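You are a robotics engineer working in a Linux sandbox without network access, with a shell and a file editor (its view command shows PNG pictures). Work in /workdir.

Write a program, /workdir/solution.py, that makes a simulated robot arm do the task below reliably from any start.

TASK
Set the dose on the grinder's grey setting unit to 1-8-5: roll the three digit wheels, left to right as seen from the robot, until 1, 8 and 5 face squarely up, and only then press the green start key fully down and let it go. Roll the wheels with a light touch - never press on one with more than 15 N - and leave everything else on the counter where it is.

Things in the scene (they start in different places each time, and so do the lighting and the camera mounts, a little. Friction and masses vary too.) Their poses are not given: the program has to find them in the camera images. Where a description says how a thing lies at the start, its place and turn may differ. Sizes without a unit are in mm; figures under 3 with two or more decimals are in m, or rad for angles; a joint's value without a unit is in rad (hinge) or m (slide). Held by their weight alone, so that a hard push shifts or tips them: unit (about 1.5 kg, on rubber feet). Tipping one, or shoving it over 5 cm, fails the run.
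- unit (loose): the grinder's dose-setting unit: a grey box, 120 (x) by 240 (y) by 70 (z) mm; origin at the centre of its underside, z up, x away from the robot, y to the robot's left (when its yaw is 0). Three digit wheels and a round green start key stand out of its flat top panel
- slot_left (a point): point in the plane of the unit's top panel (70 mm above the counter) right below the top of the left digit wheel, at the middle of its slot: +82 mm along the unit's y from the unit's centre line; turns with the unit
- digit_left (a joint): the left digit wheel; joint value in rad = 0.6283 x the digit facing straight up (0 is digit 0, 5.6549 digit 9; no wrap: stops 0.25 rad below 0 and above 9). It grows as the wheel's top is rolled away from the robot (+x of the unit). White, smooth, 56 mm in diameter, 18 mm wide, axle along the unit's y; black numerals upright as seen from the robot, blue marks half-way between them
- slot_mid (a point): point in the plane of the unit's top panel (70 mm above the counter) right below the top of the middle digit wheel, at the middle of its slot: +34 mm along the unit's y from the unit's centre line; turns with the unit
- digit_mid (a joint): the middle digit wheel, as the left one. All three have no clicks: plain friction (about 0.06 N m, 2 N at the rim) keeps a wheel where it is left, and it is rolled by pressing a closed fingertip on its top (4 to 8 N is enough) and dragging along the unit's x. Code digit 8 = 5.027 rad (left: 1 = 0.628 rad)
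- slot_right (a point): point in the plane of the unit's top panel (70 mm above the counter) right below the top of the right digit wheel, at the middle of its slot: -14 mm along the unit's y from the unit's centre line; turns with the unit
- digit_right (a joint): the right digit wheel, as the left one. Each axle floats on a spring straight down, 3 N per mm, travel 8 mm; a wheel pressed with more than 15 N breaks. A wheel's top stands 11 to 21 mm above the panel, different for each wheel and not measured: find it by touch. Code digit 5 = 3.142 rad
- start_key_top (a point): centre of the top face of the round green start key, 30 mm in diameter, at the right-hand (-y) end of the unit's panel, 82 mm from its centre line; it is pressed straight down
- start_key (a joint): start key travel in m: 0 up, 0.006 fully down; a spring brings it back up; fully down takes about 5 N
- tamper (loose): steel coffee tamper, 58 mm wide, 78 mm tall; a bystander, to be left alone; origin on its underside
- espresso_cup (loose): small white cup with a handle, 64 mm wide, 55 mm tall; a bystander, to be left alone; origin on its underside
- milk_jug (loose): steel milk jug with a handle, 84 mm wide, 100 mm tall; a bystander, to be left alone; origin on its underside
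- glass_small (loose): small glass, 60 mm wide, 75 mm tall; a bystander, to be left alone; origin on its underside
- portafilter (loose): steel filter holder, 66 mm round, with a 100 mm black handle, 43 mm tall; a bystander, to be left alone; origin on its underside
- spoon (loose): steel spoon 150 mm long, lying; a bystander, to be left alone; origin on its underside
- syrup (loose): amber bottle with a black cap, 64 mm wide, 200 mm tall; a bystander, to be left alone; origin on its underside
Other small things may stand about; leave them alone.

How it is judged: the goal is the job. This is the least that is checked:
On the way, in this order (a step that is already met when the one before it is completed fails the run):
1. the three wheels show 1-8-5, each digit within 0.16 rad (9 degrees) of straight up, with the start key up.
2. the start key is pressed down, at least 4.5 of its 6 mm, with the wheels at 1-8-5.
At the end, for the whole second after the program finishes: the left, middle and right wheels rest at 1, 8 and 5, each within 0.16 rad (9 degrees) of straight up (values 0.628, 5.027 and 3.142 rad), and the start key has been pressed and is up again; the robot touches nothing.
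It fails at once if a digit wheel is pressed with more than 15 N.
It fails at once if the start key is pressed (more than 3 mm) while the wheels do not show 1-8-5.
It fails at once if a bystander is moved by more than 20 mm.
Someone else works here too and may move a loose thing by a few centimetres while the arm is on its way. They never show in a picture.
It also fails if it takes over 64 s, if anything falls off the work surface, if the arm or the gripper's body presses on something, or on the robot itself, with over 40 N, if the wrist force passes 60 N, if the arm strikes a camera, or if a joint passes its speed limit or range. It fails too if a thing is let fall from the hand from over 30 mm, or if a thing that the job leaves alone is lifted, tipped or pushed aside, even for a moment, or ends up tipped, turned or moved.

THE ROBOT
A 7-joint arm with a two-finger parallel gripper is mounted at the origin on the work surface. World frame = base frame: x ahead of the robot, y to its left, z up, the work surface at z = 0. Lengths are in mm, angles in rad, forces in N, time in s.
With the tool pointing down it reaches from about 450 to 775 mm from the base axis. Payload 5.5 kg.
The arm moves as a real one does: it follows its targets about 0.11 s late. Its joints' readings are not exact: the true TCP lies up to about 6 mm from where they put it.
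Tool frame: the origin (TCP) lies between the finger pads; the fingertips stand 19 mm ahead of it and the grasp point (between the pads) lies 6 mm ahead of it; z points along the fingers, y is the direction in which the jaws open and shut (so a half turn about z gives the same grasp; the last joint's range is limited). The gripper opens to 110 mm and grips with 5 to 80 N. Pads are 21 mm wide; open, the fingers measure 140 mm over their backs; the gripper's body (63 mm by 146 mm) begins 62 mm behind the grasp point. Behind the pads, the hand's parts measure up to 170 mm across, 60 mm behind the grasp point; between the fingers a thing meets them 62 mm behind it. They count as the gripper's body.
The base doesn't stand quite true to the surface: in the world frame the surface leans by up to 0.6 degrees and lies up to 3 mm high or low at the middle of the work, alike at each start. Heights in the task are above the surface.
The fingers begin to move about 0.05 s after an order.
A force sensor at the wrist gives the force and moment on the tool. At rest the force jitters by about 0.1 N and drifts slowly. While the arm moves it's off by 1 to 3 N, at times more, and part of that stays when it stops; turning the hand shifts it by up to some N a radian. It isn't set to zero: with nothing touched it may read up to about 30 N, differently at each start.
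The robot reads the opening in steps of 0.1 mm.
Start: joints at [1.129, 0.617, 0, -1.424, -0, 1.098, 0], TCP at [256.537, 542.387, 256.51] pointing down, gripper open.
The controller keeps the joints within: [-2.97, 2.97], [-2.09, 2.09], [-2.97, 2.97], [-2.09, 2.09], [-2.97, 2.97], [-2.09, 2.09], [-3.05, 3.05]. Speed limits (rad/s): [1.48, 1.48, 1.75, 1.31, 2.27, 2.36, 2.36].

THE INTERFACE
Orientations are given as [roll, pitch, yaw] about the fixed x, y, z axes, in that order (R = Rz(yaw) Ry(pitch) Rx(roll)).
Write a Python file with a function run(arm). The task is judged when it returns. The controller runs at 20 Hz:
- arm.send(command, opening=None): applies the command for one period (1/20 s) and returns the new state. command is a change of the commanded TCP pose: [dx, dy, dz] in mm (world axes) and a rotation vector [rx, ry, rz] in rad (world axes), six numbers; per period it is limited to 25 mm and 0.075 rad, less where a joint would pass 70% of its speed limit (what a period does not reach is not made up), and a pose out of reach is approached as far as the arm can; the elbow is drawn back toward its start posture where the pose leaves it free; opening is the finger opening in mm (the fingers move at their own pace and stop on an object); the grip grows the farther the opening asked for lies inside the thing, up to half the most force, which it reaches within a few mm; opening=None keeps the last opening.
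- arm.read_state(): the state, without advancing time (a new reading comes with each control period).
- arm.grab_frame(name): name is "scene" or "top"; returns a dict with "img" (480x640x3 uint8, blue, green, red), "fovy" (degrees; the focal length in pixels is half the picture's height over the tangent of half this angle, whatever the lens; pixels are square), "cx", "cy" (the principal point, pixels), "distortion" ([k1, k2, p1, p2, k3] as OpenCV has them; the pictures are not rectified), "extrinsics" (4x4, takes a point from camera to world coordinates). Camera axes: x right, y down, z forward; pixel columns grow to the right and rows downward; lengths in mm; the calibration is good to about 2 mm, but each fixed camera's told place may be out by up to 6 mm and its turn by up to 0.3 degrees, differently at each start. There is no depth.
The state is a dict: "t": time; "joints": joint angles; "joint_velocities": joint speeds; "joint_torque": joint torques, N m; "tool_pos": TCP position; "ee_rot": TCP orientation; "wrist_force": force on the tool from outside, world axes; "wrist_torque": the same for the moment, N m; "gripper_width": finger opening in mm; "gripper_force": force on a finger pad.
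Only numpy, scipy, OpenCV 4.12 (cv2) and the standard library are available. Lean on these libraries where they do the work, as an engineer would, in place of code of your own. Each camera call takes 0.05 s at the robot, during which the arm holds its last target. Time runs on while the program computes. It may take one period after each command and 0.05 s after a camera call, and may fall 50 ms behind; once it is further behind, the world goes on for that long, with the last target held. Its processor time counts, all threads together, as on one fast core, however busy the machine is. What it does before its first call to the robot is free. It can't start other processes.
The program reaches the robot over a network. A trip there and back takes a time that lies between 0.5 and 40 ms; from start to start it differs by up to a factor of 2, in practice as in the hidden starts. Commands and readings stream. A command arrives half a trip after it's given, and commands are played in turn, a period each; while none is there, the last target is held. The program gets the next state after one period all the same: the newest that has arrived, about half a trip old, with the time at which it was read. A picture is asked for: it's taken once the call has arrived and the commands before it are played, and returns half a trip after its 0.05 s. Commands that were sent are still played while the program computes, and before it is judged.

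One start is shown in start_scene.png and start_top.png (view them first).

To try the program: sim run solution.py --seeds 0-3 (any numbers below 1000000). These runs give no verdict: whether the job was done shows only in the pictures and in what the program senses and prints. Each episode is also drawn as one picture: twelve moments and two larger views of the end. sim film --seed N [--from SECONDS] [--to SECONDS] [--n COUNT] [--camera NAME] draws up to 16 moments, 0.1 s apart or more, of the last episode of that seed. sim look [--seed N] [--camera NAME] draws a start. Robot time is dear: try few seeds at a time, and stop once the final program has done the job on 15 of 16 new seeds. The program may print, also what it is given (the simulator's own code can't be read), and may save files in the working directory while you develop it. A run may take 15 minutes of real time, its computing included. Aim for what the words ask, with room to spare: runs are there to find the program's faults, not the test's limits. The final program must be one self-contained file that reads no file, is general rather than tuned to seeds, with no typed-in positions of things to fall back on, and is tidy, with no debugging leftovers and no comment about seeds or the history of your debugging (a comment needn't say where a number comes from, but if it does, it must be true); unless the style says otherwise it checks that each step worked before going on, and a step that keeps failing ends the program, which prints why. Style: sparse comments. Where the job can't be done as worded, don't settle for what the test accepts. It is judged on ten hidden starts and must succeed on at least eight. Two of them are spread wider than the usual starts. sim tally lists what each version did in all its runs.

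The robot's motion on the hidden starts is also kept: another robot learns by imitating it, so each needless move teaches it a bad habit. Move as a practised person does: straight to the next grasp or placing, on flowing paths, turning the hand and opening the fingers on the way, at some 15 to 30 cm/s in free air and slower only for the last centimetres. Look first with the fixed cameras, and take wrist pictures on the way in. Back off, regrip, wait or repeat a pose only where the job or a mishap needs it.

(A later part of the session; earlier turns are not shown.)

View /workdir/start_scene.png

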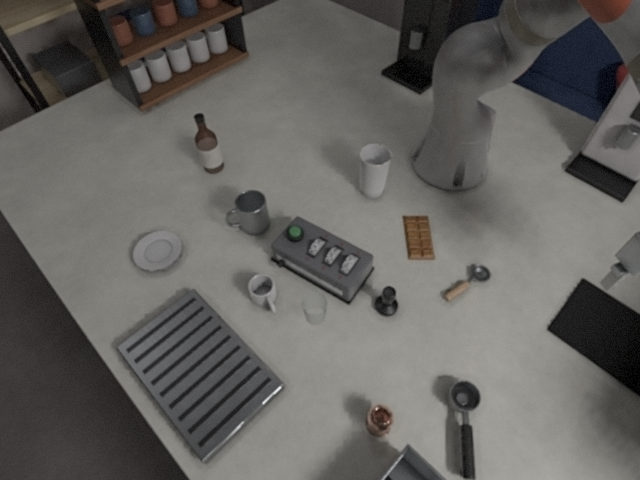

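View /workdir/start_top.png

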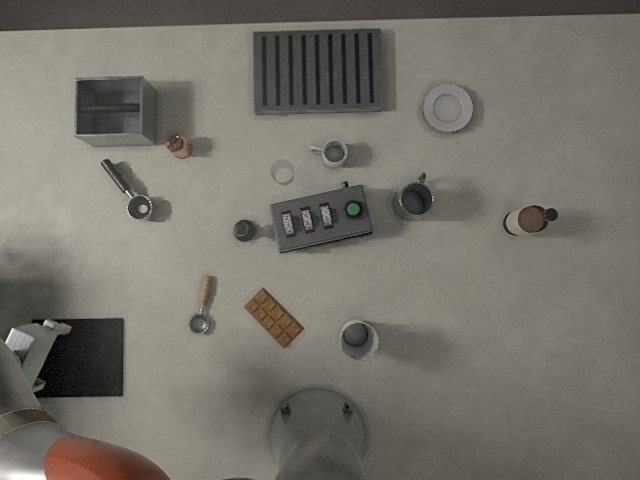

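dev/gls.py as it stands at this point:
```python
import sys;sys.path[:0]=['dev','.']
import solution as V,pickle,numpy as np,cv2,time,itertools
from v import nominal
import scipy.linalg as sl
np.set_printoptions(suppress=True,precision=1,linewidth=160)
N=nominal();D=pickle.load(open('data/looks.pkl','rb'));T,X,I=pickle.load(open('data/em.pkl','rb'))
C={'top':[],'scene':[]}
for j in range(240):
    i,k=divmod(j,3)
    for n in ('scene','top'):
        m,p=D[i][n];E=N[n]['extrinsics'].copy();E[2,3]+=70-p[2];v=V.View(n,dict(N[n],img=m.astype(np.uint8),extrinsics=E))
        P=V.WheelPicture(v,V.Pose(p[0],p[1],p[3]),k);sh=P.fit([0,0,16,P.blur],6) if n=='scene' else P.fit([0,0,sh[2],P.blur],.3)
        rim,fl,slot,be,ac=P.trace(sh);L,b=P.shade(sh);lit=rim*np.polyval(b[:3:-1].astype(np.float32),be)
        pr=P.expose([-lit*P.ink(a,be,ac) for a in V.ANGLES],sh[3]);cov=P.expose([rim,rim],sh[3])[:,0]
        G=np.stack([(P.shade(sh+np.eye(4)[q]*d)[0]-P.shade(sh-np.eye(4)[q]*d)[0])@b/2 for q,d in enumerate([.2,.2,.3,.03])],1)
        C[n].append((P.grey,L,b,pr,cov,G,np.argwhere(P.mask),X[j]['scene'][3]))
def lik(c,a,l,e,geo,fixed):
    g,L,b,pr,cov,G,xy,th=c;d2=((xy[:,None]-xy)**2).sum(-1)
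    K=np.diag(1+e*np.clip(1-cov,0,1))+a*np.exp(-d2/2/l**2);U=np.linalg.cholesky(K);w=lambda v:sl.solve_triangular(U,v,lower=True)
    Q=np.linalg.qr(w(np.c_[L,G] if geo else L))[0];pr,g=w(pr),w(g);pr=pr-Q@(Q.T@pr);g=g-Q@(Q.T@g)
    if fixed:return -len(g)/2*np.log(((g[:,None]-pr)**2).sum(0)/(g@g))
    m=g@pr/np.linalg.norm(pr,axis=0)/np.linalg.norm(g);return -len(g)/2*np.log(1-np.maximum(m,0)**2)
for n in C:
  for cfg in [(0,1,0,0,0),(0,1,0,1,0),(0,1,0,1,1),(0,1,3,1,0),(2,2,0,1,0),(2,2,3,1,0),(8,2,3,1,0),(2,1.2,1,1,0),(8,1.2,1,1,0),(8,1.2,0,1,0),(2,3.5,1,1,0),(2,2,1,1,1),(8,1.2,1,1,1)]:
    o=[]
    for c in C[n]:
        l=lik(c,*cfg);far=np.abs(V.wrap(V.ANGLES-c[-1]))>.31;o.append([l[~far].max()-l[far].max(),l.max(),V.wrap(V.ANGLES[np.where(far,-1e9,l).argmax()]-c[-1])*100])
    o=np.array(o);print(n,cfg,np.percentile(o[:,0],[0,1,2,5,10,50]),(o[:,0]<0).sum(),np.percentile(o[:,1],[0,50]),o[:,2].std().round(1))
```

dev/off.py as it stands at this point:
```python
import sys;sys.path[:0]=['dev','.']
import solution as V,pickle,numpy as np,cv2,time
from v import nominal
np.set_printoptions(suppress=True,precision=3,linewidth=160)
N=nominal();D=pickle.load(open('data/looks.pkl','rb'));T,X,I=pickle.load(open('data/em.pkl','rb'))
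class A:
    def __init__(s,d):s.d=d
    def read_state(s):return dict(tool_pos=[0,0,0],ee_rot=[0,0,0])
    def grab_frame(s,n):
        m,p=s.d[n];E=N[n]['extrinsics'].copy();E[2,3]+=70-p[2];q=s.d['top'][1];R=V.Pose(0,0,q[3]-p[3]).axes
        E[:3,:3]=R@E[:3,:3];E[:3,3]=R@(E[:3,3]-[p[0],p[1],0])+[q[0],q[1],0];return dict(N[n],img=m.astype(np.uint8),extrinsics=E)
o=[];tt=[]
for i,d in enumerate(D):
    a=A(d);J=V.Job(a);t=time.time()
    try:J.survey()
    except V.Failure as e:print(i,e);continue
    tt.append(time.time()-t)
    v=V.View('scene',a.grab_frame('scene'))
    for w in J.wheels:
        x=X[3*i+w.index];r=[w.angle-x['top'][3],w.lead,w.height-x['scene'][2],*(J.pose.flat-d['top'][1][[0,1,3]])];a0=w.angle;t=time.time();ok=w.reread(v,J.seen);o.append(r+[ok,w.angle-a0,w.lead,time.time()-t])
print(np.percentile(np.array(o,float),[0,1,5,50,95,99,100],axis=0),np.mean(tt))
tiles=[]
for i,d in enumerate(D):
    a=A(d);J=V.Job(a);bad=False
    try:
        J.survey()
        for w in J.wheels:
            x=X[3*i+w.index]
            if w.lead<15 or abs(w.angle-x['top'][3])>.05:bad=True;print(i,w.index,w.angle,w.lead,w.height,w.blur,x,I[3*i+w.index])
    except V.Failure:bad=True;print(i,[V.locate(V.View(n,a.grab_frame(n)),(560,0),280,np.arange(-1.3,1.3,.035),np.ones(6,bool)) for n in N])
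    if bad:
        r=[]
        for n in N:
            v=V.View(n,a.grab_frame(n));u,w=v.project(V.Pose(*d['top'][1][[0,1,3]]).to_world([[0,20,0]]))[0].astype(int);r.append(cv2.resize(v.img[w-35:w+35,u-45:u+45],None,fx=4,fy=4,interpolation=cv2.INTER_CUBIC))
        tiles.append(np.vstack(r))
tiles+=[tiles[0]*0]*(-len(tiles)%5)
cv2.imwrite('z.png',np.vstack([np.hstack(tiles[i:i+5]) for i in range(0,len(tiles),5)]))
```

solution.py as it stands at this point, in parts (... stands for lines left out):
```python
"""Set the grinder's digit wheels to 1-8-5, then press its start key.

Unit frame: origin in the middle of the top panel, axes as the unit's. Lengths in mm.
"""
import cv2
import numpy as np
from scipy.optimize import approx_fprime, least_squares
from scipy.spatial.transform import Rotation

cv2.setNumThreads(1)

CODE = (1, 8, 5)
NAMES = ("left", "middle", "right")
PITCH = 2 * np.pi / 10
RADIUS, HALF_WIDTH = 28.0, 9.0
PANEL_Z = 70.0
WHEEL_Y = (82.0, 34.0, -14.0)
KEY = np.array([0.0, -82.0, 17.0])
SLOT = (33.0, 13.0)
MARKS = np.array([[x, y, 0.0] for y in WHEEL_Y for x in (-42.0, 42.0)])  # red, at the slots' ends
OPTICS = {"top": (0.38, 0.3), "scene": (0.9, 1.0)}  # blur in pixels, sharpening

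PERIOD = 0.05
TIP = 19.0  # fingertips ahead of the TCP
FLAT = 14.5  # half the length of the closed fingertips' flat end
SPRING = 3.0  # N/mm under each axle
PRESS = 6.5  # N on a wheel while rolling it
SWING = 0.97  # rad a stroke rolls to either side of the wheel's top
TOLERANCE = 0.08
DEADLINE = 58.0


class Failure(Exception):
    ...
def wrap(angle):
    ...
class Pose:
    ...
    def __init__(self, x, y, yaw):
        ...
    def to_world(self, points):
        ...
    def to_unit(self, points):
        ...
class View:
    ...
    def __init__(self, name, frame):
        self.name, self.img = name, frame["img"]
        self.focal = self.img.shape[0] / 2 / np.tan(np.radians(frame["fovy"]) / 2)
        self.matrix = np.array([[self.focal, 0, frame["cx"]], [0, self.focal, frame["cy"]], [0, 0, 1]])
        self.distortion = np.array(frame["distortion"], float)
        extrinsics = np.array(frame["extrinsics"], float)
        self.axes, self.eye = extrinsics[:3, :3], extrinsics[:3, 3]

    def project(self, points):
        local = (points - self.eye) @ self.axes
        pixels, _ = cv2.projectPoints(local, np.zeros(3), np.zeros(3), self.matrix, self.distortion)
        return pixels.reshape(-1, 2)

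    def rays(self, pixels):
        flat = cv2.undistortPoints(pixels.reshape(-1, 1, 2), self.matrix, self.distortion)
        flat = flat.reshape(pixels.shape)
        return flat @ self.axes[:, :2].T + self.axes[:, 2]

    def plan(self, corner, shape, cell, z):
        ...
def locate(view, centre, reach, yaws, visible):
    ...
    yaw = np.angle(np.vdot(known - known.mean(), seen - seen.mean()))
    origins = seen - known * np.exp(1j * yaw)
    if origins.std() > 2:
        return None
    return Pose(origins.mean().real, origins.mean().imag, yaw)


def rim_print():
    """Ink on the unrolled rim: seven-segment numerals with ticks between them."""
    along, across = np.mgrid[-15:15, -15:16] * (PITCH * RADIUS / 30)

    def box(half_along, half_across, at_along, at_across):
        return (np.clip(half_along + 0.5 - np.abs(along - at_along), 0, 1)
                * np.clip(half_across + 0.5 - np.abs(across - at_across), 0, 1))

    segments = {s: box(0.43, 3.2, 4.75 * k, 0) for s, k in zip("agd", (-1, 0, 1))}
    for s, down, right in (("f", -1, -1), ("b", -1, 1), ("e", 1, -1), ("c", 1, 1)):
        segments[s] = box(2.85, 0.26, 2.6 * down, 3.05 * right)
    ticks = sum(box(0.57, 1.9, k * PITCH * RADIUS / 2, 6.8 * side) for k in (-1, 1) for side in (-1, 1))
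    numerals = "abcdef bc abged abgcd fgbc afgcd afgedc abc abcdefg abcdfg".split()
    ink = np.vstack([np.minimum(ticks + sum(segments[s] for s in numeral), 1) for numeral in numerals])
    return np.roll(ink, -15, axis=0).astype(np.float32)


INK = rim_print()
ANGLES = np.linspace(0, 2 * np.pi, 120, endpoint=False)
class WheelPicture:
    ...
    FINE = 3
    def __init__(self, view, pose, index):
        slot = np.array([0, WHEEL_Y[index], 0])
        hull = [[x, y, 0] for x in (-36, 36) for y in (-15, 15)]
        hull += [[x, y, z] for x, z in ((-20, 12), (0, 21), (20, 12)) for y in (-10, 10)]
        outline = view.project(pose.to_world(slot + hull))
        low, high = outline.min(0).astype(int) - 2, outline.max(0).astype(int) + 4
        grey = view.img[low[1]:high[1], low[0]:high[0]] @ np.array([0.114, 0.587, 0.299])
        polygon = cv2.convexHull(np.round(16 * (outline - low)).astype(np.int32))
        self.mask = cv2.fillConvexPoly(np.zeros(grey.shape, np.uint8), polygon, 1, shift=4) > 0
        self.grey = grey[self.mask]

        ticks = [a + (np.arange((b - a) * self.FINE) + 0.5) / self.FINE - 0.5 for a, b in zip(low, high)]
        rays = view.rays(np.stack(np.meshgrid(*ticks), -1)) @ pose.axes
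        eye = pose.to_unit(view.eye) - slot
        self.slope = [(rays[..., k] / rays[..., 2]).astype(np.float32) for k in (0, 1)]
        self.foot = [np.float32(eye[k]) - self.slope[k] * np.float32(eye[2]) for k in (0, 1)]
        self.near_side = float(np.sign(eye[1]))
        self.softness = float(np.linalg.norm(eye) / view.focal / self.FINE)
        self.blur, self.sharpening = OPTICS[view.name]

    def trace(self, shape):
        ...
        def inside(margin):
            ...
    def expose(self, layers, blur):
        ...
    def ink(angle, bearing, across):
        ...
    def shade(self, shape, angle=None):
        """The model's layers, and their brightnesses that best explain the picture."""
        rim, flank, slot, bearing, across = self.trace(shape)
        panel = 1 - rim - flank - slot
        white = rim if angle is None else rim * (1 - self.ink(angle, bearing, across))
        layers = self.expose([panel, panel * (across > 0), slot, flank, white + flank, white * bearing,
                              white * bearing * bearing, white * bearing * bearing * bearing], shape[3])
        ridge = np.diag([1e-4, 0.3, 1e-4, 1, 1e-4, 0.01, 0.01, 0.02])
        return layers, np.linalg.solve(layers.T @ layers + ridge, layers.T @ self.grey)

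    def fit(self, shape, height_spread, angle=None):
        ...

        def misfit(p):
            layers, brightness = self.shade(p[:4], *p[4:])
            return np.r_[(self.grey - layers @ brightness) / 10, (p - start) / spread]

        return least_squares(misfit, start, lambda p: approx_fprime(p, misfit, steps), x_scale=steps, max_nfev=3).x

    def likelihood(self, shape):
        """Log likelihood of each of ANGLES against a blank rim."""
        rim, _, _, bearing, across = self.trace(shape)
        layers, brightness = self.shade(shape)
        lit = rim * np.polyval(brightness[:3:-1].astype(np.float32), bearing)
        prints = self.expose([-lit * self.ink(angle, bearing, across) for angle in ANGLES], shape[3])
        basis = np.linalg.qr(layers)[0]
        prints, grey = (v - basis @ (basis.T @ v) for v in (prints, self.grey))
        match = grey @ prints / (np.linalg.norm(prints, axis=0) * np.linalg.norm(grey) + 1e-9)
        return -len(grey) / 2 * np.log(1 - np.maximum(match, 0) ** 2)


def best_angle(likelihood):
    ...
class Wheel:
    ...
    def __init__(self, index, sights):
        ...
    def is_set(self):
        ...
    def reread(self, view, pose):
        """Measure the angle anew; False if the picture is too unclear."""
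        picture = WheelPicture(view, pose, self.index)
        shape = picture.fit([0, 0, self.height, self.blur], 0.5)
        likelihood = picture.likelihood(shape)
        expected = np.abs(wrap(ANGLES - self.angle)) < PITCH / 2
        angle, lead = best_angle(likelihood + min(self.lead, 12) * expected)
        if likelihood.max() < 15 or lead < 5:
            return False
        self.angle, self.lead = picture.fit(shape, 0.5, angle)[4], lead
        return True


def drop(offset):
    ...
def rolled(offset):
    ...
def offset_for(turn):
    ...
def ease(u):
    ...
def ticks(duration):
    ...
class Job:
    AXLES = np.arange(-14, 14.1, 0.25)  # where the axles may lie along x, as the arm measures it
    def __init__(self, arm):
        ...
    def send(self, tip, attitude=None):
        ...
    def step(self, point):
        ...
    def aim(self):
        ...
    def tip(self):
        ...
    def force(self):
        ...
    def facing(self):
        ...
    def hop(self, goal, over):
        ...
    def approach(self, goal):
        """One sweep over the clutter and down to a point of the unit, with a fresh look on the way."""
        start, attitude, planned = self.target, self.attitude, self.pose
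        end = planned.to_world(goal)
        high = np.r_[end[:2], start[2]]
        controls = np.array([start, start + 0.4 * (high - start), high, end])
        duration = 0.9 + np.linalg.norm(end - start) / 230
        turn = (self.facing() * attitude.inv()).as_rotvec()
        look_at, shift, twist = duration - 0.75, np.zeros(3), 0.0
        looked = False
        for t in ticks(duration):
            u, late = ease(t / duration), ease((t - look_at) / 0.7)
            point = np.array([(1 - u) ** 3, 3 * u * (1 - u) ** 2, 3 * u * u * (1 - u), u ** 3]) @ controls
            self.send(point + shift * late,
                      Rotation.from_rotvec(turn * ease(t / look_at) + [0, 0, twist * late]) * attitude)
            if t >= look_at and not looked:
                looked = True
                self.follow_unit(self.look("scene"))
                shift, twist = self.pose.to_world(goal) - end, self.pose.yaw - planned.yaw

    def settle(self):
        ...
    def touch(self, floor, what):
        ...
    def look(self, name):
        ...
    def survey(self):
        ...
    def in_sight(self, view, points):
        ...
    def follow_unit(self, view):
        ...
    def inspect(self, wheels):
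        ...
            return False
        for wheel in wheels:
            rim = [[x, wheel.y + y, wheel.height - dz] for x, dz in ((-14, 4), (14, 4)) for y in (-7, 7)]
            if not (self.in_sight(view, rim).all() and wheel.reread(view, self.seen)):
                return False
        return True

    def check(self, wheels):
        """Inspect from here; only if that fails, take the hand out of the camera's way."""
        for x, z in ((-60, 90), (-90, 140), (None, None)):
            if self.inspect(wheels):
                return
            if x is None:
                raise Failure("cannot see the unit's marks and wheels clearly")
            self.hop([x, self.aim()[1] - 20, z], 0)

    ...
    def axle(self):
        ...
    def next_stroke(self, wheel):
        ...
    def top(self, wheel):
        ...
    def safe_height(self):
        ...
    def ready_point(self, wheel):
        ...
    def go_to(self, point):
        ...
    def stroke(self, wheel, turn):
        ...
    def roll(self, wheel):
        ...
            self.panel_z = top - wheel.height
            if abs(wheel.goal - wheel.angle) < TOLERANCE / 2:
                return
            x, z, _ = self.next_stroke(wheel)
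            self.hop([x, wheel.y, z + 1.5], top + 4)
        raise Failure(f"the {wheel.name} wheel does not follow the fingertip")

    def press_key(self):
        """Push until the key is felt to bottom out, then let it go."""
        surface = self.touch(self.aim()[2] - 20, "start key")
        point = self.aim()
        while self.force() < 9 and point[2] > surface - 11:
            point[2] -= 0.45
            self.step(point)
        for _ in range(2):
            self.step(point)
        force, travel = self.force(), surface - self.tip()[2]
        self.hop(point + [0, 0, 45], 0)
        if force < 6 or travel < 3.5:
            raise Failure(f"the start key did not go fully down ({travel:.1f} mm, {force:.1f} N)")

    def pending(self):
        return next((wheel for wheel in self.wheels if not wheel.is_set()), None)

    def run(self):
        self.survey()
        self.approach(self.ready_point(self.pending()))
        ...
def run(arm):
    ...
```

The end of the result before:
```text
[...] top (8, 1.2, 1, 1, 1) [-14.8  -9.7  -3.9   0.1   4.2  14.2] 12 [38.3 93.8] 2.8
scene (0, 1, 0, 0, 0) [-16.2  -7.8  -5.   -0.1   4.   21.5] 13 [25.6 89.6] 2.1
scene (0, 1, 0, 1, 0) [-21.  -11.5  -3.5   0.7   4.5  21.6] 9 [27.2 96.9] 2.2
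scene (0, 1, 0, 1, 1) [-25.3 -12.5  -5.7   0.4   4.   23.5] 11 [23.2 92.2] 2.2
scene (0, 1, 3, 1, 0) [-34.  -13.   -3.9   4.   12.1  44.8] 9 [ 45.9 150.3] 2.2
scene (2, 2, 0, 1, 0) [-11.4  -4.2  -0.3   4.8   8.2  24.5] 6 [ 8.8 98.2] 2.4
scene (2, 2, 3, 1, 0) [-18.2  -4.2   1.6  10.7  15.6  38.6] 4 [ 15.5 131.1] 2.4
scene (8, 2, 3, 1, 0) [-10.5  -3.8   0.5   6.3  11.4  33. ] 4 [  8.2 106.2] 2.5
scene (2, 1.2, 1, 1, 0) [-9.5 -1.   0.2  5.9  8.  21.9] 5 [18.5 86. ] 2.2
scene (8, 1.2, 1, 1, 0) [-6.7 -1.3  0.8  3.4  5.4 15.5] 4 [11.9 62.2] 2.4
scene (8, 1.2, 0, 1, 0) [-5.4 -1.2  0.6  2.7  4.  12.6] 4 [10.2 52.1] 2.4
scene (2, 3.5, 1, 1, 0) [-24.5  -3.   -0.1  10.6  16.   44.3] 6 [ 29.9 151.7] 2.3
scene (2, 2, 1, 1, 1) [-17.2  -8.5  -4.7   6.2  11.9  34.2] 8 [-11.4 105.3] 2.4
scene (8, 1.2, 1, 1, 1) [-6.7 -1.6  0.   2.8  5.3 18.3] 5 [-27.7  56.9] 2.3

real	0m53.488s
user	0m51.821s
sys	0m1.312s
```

```bash
cd /workdir; python3 - <<'E'
s=open('dev/gls.py').read()
s=s[:s.index('for n in C:\n  for cfg')]+'''
rows=[]
for n in C:
    T=[]
    for j,c in enumerate(C[n]):
        l=lik(c,2,2,3,1,0);far=np.abs(V.wrap(V.ANGLES-c[-1]))>.31;m=l[~far].max()-l[far].max()
        if m<4 or j in(10,11):
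            g,L,b,pr,cov,G,xy,th=c;i=np.where(far,-1e9,l).argmax();i2=np.where(~far,-1e9,l).argmax();print(n,j,m,th/.6283,V.ANGLES[i2]/.6283,b)
            col=[]
            A=np.c_[L,pr[:,i]];mod=A@np.linalg.lstsq(A,g,rcond=None)[0]
            for v in(g*1.4,mod*1.4,128+(g-mod)*(3 if n=='top' else 6)):
                im=np.zeros((40,36));im[xy[:,0],xy[:,1]]=v;col.append(im[:34])
            T.append(np.vstack(col))
    rows.append(np.hstack((T+[T[0]*0]*12)[:11]))
cv2.imwrite('z.png',cv2.resize(np.clip(np.vstack(rows),0,255).astype(np.uint8),None,fx=5,fy=5,interpolation=cv2.INTER_NEAREST))
'''
open('dev/gls2.py','w').write(s)
E
export OMP_NUM_THREADS=1 OPENBLAS_NUM_THREADS=1; time python3 dev/gls2.py
```

View /workdir/z.png

```text
top 1 3.8269840919075477 5.8367020562955 9.833623351997336 [ 69.3   2.2  47.8   4.2 111.1 -17.9 -36.8  -3.3]
top 3 1.2560815673209476 4.488465543751137 6.500191707252477 [ 69.4  22.1  41.1  23.4 146.4 -11.3 -36.8  -5.4]
top 10 48.89530065589358 5.389509334062247 8.416914902980771 [ 70.8  13.8  37.1  11.1 135.9  52.4 -52.1 -10.2]
top 11 27.98690159903336 5.624403473482172 8.583586485218014 [ 60.8  22.6  35.6  13.5 135.6  36.4 -31.6  -7.4]
top 42 -4.425250597966382 3.994471868480937 4.916811675998668 [ 58.7  15.1  29.2  52.2 126.6  12.8 -44.8  13.8]
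top 56 -17.131059095380735 6.650430243165247 0.666686328948972 [ 64.9  19.2  40.9  -5.3 135.3  -6.6 -48.7  25.5]
top 121 -2.2442586959306112 6.322701767704288 0.333343164474486 [ 62.8  15.2  37.2 -11.  135.3  -7.2 -40.2  23.6]
top 122 3.5696211593285625 5.907070989480316 8.833593858573877 [ 65.4  12.3  40.7  22.9 129.   11.3 -18.8 -15.3]
top 153 1.027194404760408 4.118982531334807 7.0835422450828265 [ 65.2   2.2  47.2   6.9 112.5 -27.5 -23.4   4.6]
top 160 1.085944732363231 4.501602897267551 1.500044240135187 [ 80.5  11.8  50.4   8.9 141.3  17.9 -52.6  10.3]
top 161 -4.555467638278131 6.673580423496586 0.666686328948972 [ 74.9  14.   49.2   6.4 139.5   0.4 -51.   18.9]
top 178 -8.347160610382417 5.925366360660251 9.916959143115958 [ 58.7  12.4  29.    0.4 115.9 -29.  -34.6  -2.9]
top 197 -11.564814966602782 8.182539814520196 9.166937023048364 [ 65.9  12.9  48.4  12.6 124.7  -7.1 -38.3   6. ]
top 221 -6.963825268027605 6.070038746680348 0.0833357911186215 [ 74.2  10.3  49.5   5.2 125.4   8.7 -33.8   4. ]
scene 10 26.38497990562776 5.389509334062247 6.583527498371097 [ 72.1   8.7  44.7  22.8 123.5  79.7 -74.2  -3.9]
scene 11 -6.863118469216019 5.624403473482172 8.583586485218014 [ 65.1  11.9  48.7  36.6 126.6  53.1 -40.4  -5.5]
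scene 39 0.4550606997208515 4.163897439410491 7.333549618438691 [ 87.3  -0.3  21.9 -20.3 142.4  -6.5  27.8 -66.1]
scene 107 3.348499319821414 5.360773505223082 8.416914902980771 [ 87.7   0.8  60.6  20.1 133.6  80.8 -49.    1. ]
scene 109 1.9697062090333333 5.761883058209499 8.750258067455258 [ 75.9  -5.2  37.8  -7.  115.7   0.9 -21.5  -2.8]
scene 111 -8.137378282119869 3.3549697097729374 9.583615978641472 [ 77.5   1.   47.4  19.  125.8 102.1 -80.8 -28.5]
scene 197 -18.24648930926861 8.182539814520196 5.250154840473154 [ 72.9   8.8  39.3  -0.5 129.8  13.  -67.7  14. ]
scene 220 -0.09343300733661408 5.59508851320191 8.583586485218014 [ 86.9   4.7  57.1 -10.4 129.2  30.8 -24.6 -24.5]

real	0m39.274s
user	0m37.315s
sys	0m1.522s
```

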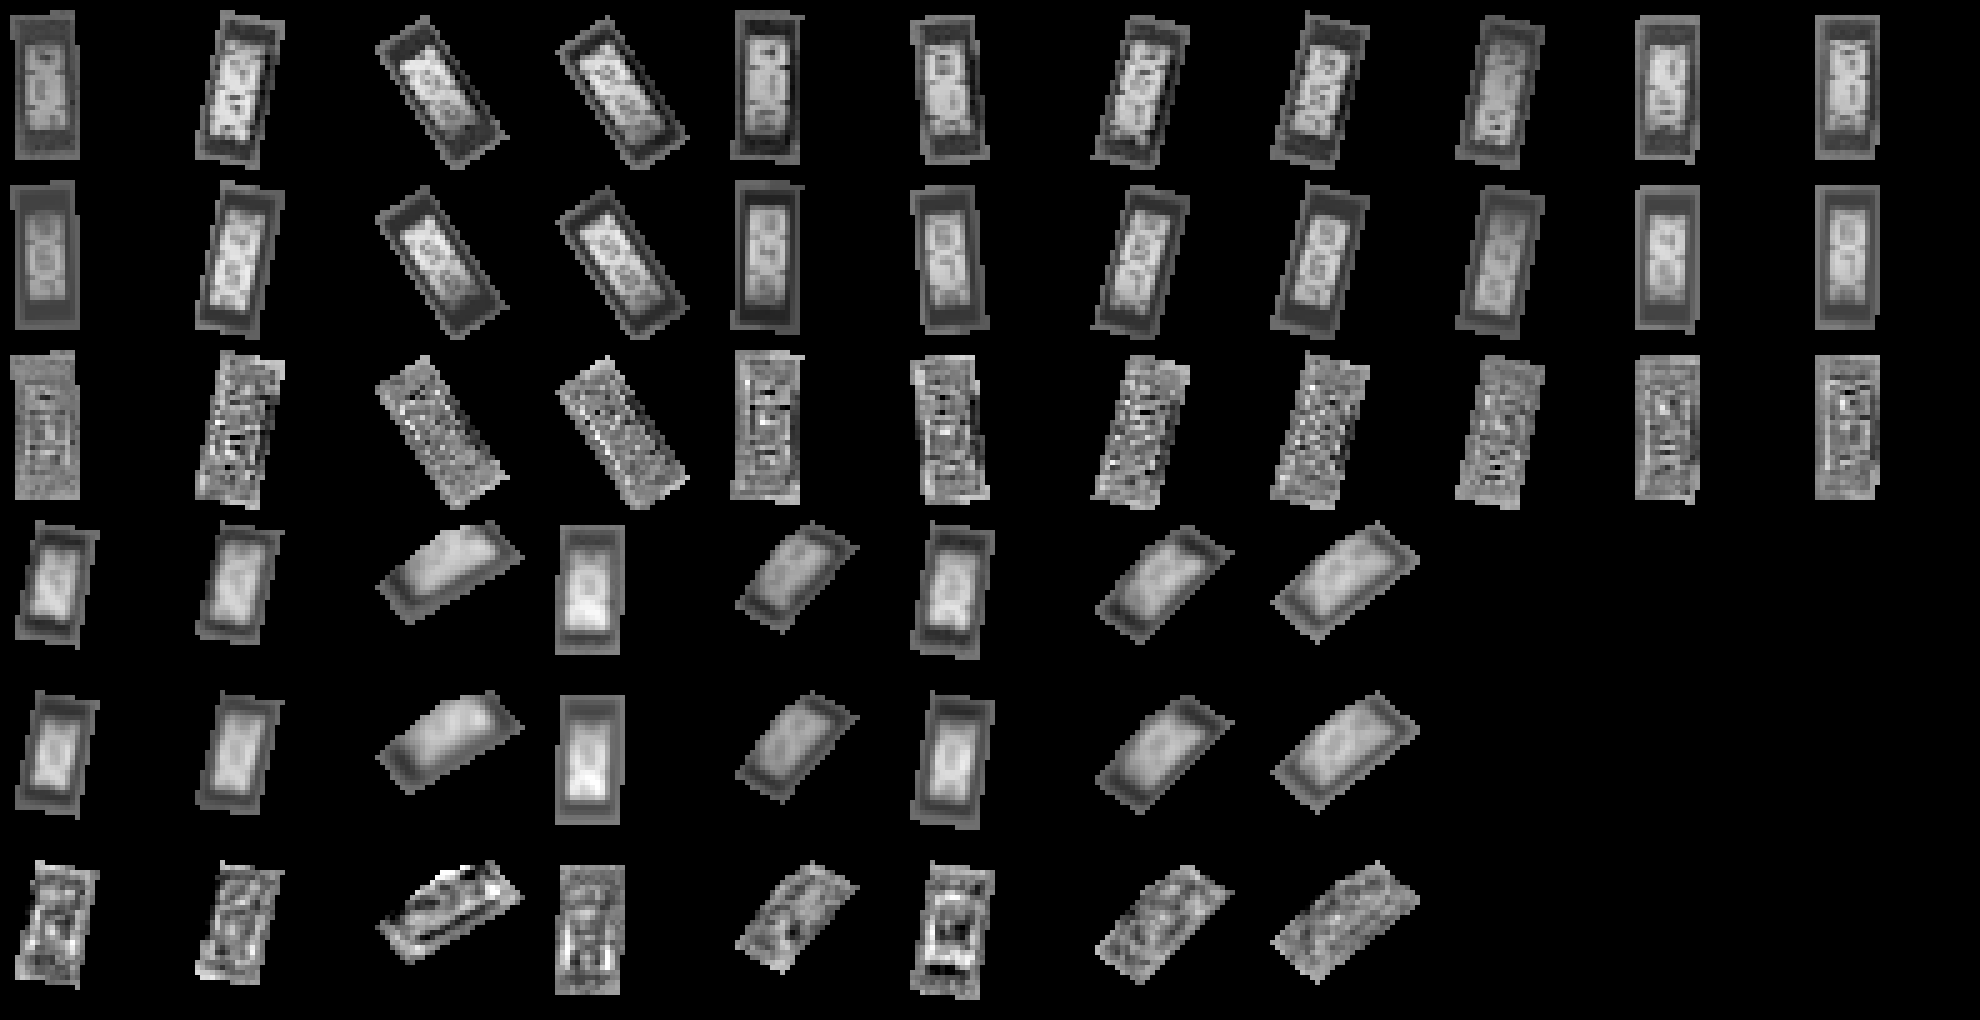

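```bash
cd /workdir; python3 - <<'E'
s=open('solution.py').read()
def sub(a,b,new):
    global s
    i=s.index(a);j=s.index(b,i);s=s[:i]+new+s[j:]
def rep(a,b):
    global s
    assert s.count(a)==1,(a,s.count(a));s=s.replace(a,b)
rep("-82.0, 17.0]","-82.0, 20.0]")
rep("import numpy as np\n","import numpy as np\nfrom scipy.linalg import solve_triangular\nfrom scipy.ndimage import map_coordinates\n")
rep("from scipy.spatial.transform","from scipy.spatial.distance import cdist\nfrom scipy.spatial.transform")
rep('''        self.axes, self.eye = extrinsics[:3, :3], extrinsics[:3, 3]
''','''        self.axes, self.eye = extrinsics[:3, :3], extrinsics[:3, 3]
        self.clear = np.ones(self.img.shape[:2], np.uint8)

    def hide_hand(self, tip, axes):
        for half_x, half_y, low, high in HAND:
            corners = np.array([[x, y, z] for x in (-half_x, half_x) for y in (-half_y, half_y) for z in (low, high)])
            outline = self.project(tip + corners @ axes.T).round().astype(np.int32)
            cv2.fillConvexPoly(self.clear, cv2.convexHull(outline), 0)

    def shows(self, points):
        columns, rows = self.project(points).T
        return map_coordinates(self.clear, [rows, columns], order=0).all()
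''')
rep('''SPRING = 3.0''','''HAND = ((19, 14, -3, 80), (80, 36, 72, 145), (55, 55, 140, 220), (75, 75, 220, 400))  # boxes over the tips
SPRING = 3.0''')
sub("    def plan(","def rim_print",'''    def plan(self, corner, size, cell, z):
        """The level plane at height z as a map (rows along x), and where the hand leaves it clear."""
        plane = np.column_stack([[0, cell, 0], [cell, 0, 0], np.r_[corner, z] - self.eye])
        maps = cv2.initUndistortRectifyMap(self.matrix, self.distortion, np.eye(3),
                                           np.linalg.inv(self.axes.T @ plane), (size, size), cv2.CV_32FC1)
        colours = cv2.remap(self.img, *maps, cv2.INTER_CUBIC, borderMode=cv2.BORDER_REPLICATE)
        return colours.astype(np.float32), cv2.remap(self.clear, *maps, cv2.INTER_NEAREST)


def spots(image, inner, outer):
    return cv2.GaussianBlur(image, (0, 0), inner) - cv2.GaussianBlur(image, (0, 0), outer)


class UnitFinder:
    """Scores poses of the unit by its red marks, dark slot ends, white wheels and green key."""
    CELL, BORDER = 2.0, 60

    def __init__(self, view, centre, reach):
        self.span = 2 * int(reach / self.CELL) + 1
        size = self.span + 2 * self.BORDER
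        self.corner = np.asarray(centre) - self.CELL * (size // 2)
        (panel, panel_clear), (raised, raised_clear) = (
            view.plan(self.corner, size, self.CELL, PANEL_Z + z) for z in (0, 17))
        red = spots(panel @ np.float32([-0.5, -0.5, 1]), 1.4, 4)
        self.red = red / (1.48 * np.median(np.abs(red[::3, ::3])) + 1e-3) * panel_clear
        dark = -spots(np.log(panel[..., 1] + 10), 1, 3)
        white = spots(np.log(raised[..., 1] + 10), 2.5, 6)
        green = raised[..., 1] - np.maximum(raised[..., 0], raised[..., 2])
        green = cv2.GaussianBlur(green / (raised[..., 1] + 10), (0, 0), 3)
        self.features = [
            (MARKS, (np.tanh(np.maximum(self.red, 0) / 5) - 0.3) * panel_clear),
            (np.array([[x, y + dy, 0] for x in (-30, 30) for y in WHEEL_Y for dy in (-7, 7)]),
             0.4 * (np.tanh(np.maximum(dark, 0) / 0.12) - 0.3) * panel_clear),
            (np.array([[0, y, 0] for y in WHEEL_Y]), (np.tanh(np.maximum(white, 0) / 0.12) - 0.3) * raised_clear),
            (KEY[None], 2 * (np.tanh(np.maximum(green, 0) / 0.15) - 0.3) * raised_clear)]

    def sample(self, layer, points):
        cells = (points[..., :2] - self.corner) / self.CELL
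        return map_coordinates(layer, np.moveaxis(cells, -1, 0), order=1)

    def score(self, pose):
        return sum(self.sample(layer, pose.to_world(points)).sum() for points, layer in self.features)

    def find(self, yaws):
        best = -np.inf
        for yaw in yaws:
            axes, score = Pose(0, 0, yaw).axes, np.zeros((self.span, self.span), np.float32)
            for points, layer in self.features:
                for i, j in np.round((points @ axes.T)[:, :2] / self.CELL).astype(int) + self.BORDER:
                    score += layer[i:i + self.span, j:j + self.span]
            if score.max() > best:
                best = score.max()
                cell = np.array(np.unravel_index(score.argmax(), score.shape)) + self.BORDER
                coarse = Pose(*self.corner + self.CELL * cell, yaw)
        return self.refine(coarse)

    def refine(self, pose):
        """Centre the pose on the red marks, which alone lie flat and keep their place in a shadow."""
        changes = np.mgrid[-3:3.1:0.5, -3:3.1:0.5, -0.04:0.041:0.008].reshape(3, -1).T
        arms = MARKS @ pose.axes.T
        points = (pose.origin + arms)[:, :2] + changes[:, None, :2] + changes[:, None, 2:] * arms[:, 1::-1] * [-1, 1]
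        score = self.sample(self.red, points).sum(1) - ((changes / [3, 3, 0.04]) ** 2).sum(1) / 2
        return Pose(*pose.flat + np.average(changes, 0, np.exp(2 * (score - score.max()))))


''')
rep('''        self.grey = grey[self.mask]
''','''        self.mask &= view.clear[low[1]:high[1], low[0]:high[0]] > 0
        self.grey = grey[self.mask]
        self.whiten = np.eye(len(self.grey))
''')
rep('''        ridge = np.diag([1e-4, 0.3, 1e-4, 1, 1e-4, 0.01, 0.01, 0.02])
''','''        ridge = np.diag([1e-4, 0.3, 1e-4, 1, 1e-4, 0.01, 0.01, 0.02])
''')
rep("np.r_[(self.grey - layers @ brightness) / 10,","np.r_[self.whiten @ (self.grey - layers @ brightness) / 10,")
rep('''    def likelihood(self, shape):''','''    def attend_to_rim(self, shape):
        """From now on, discount the pixels off the rim and smooth errors such as shadows."""
        rim = self.trace(shape)[0]
        off_rim = np.clip(self.expose([1 - rim, rim], shape[3])[:, 0], 0, 1)
        pixels = np.argwhere(self.mask)
        covariance = np.diag(1 + 3 * off_rim) + 2 * np.exp(-cdist(pixels, pixels, "sqeuclidean") / 12)
        self.whiten = solve_triangular(np.linalg.cholesky(covariance), 2 * np.eye(len(pixels)), lower=True)

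    def likelihood(self, shape):''')
rep('''        rim, _, _, bearing, across = self.trace(shape)
        layers, brightness''','''        self.attend_to_rim(shape)
        rim, _, _, bearing, across = self.trace(shape)
        layers, brightness''')
rep('''        basis = np.linalg.qr(layers)[0]
        prints, grey = (v - basis @ (basis.T @ v) for v in (prints, self.grey))
''','''        basis = np.linalg.qr(self.whiten @ layers)[0]
        prints, grey = (v - basis @ (basis.T @ v) for v in (self.whiten @ prints, self.whiten @ self.grey))
''')
rep("min(self.lead, 12)","min(self.lead, 25)")
rep('''        picture = WheelPicture(view, pose, self.index)
''','''        if not view.shows(pose.to_world([[x, self.y + y, self.height - 4] for x in (-14, 14) for y in (-7, 7)])):
            return False
        picture = WheelPicture(view, pose, self.index)
''')
sub("    def look(","    def check(",'''    def look(self):
        view = View("scene", self.arm.grab_frame("scene"))
        self.state = self.arm.read_state()
        view.hide_hand(self.seen.to_world(self.tip() - [0, 0, self.panel_z or 0.0]), self.seen.axes)
        return view

    def survey(self):
        for _ in range(3):
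            top, scene = (View(name, self.arm.grab_frame(name)) for name in ("top", "scene"))
            wide = UnitFinder(top, (560, 0), 260)
            above = wide.find(np.arange(-1.2, 1.2, 0.05))
            near = UnitFinder(scene, above.origin[:2], 40)
            self.seen = near.find(above.yaw + np.array([-0.02, 0, 0.02]))
            if min(wide.score(above), near.score(self.seen)) > 4:
                self.pose = Pose(*0.6 * above.flat + 0.4 * self.seen.flat)
                self.wheels = [Wheel(index, {"top": (top, above), "scene": (scene, self.seen)}) for index in range(3)]
                return
        raise Failure("could not find the unit in both cameras")

    def follow_unit(self, view):
        """Check where the unit stands, and follow it if it was moved; False if that can't be told."""
        finder = UnitFinder(view, self.seen.origin[:2], 70)
        found = finder.find(self.seen.yaw + np.arange(-0.36, 0.37, 0.04))
        stayed, moved = finder.score(self.seen), finder.score(found)
        if moved < stayed + 1:
            return stayed > 0.5
        if moved < 2:
            return False
        self.pose, self.seen = Pose(*self.pose.flat + found.flat - self.seen.flat), found
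        return True

    def inspect(self, wheels):
        """From rest: True if the unit is found and these wheels could be read."""
        self.settle()
        view = self.look()
        return self.follow_unit(view) and all(wheel.reread(view, self.seen) for wheel in wheels)

''')
rep('self.follow_unit(self.look("scene"))','self.follow_unit(self.look())')
sub("    def press_key(","    def pending",'''    def press_key(self):
        """Push until the key is felt to bottom out, then let it go."""
        self.touch(self.aim()[2] - 20, "start key")
        felt, point = self.tip()[2], self.aim()
        while self.force() < 7.5 and point[2] > felt - 8:
            point[2] -= 0.6 if point[2] > felt - 4 else 0.15
            self.step(point)
        force, travel = self.force(), felt - self.tip()[2]
        self.hop(point + [0, 0, 45], 0)
        if force < 7.5 or travel < 3.8:
            raise Failure(f"the start key did not go fully down ({travel:.1f} mm, {force:.1f} N)")

''')
open('solution.py','w').write(s)
E
cat > dev/off2.py <<'E'
import sys;sys.path[:0]=['dev','.']
import solution as V,pickle,numpy as np,cv2,time,glob
np.set_printoptions(suppress=True,precision=2,linewidth=180)
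rng=np.random.default_rng(0);tiles=[]
for p in sorted(glob.glob('data/r_*'))[int(sys.argv[1]) if len(sys.argv)>1 else 0:]:
    log,fr=pickle.load(open(p,'rb'));print(p);row=[]
    for f in fr[2:]:
        if f['name']!='scene':continue
        v=V.View('scene',f['f']);seen=V.Pose(*f['seen']);pose=V.Pose(*f['pose']);st=min(log,key=lambda l:abs(l[1]['t']-f['t']-.06))[1]
        v.hide_hand(seen.to_world(pose.to_unit(st['tool_pos']-[0,0,19])+[0,0,0 if f['t']<5 else 5]),seen.axes);e=[]
        for k in range(6):
            q=V.Pose(*seen.flat+rng.uniform(-1,1,3)*[40,40,.2]);t=time.time();F=V.UnitFinder(v,q.origin[:2],70);g=F.find(q.yaw+np.arange(-.36,.37,.04));t=time.time()-t
            e.append([np.abs(g.to_world(V.MARKS)-seen.to_world(V.MARKS)).max(),F.score(g),F.score(seen),F.score(q)])
        e=np.array(e);r=[]
        for d in f['wheels']:
            w=V.Wheel.__new__(V.Wheel);w.__dict__.update(d)
            if abs(w.angle-w.goal)<.1:w.lead=0;r.append((w.index,w.reread(v,seen),round(float(w.angle-w.goal),3),int(w.lead)))
        print('%.1f'%f['t'],'err',e[:,0],'found',e[:,1].max().round(1),'true',e[:,2].min().round(1),'wrong',e[:,3].max().round(1),'ms',int(t*1e3),r)
        im=v.img.copy();im[...,0]=np.where(v.clear,im[...,0],200);u,w=v.project(seen.to_world([[0,20,0]]))[0].astype(int);row.append(cv2.resize(im[w-45:w+45,u-45:u+45],None,fx=3,fy=3,interpolation=cv2.INTER_CUBIC))
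    tiles.append(np.hstack((row+[row[0]*0]*7)[:7]))
cv2.imwrite('z.png',np.vstack(tiles[-7:]))
E
python3 - <<'E'
s=open('/workdir/dev/off.py').read();s=s[:s.index('tiles=[]')]
s=s.replace("x['top'][3]","x['scene'][3]").replace("a0=w.angle;","a0=w.angle;r.append(V.UnitFinder(v,J.seen.origin[:2],10).score(J.seen));(w.lead<15 or abs(r[0])>.06) and print(i,w.index,w.angle,w.lead,r[0]);")
open('/workdir/dev/off.py','w').write(s)
E
export OMP_NUM_THREADS=1 OPENBLAS_NUM_THREADS=1; python3 dev/off.py; python3 dev/off2.py
```

View /workdir/z.png

```text
47 1 2.8547499677252395 63.395556132529805 0.06879065368763948
65 2 5.113939236096755 0.8910778845458935 -0.027150529366283926
[[ -0.041   0.891  -0.733  -0.591  -1.05   -0.006   9.49    1.     -1.836  19.028   0.062]
 [ -0.039  27.799  -0.473  -0.548  -0.895  -0.005   9.539   1.     -0.027  26.994   0.079]
 [ -0.027  42.68   -0.117  -0.412  -0.536  -0.003   9.751   1.     -0.014  39.684   0.086]
 [ -0.002  89.935   0.444  -0.017  -0.08    0.     10.356   1.      0.008  70.814   0.116]
 [  0.023 150.978   1.164   0.21    0.138   0.003  10.616   1.      0.035 117.348   0.136]
 [  0.039 177.04    1.879   0.416   0.334   0.004  10.685   1.      0.045 144.892   0.148]
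 [  0.069 198.875   2.976   0.453   0.445   0.004  10.69    1.      0.065 154.404   0.151]] 0.6987827956676483
data/r_1799222820731.pkl
3.4 err [0.21 0.59 0.14 0.34 0.14 0.19] found 7.5 true 7.0 wrong 0.5 ms 10 []
4.5 err [0.31 0.29 0.4  0.45 0.56 0.3 ] found 6.8 true 6.6 wrong 0.2 ms 14 []
10.6 err [0.48 0.83 0.58 0.96 0.69 0.85] found 6.9 true 6.9 wrong 1.4 ms 11 [(0, True, 0.008, 41)]
13.4 err [0.2  0.51 0.44 0.06 0.17 0.28] found 7.5 true 7.5 wrong -0.4 ms 11 [(0, True, 0.018, 44), (1, True, -0.003, 25)]
16.1 err [0.22 0.15 0.3  0.25 0.11 0.28] found 9.4 true 9.4 wrong 4.6 ms 11 [(0, True, 0.019, 49), (1, True, 0.001, 19), (2, True, 0.043, 17)]
data/r_1799222821346.pkl
3.0 err [0.5  0.65 0.43 0.49 0.61 0.76] found 6.8 true 6.7 wrong 2.8 ms 7 []
4.1 err [7.41 6.11 6.78 5.12 8.67 8.4 ] found 3.8 true 3.1 wrong 0.7 ms 17 []
10.6 err [0.56 0.66 0.62 0.65 0.63 0.61] found 6.8 true 6.7 wrong -0.5 ms 10 [(0, True, 0.012, 68)]
13.5 err [3.75 1.48 0.49 0.54 4.31 0.42] found 6.2 true 6.1 wrong -1.1 ms 13 [(0, True, 0.003, 69), (1, True, -0.005, 108)]
16.0 err [0.23 0.2  0.32 0.26 0.33 0.35] found 9.3 true 9.3 wrong -0.9 ms 11 [(0, True, 0.006, 74), (1, True, -0.001, 112), (2, True, 0.024, 109)]
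data/r_1799222824673.pkl
3.4 err [1.1  0.48 1.19 0.84 0.47 0.29] found 6.5 true 6.4 wrong -1.3 ms 11 []
4.5 err [6.08 4.88 5.83 4.49 4.28 4.33] found 3.5 true 3.1 wrong -0.1 ms 11 []
10.8 err [0.64 0.93 0.33 0.51 0.62 0.59] found 5.5 true 5.5 wrong 1.7 ms 10 [(0, True, 0.052, 46)]
13.6 err [0.48 0.36 0.46 0.43 0.47 0.52] found 8.3 true 8.3 wrong -1.4 ms 11 [(0, True, 0.051, 34), (1, True, -0.004, 52)]
15.9 err [0.25 0.41 0.46 0.57 0.37 0.48] found 9.3 true 9.3 wrong -2.6 ms 11 [(0, True, 0.048, 39), (1, True, -0.004, 50), (2, True, 0.034, 36)]
```

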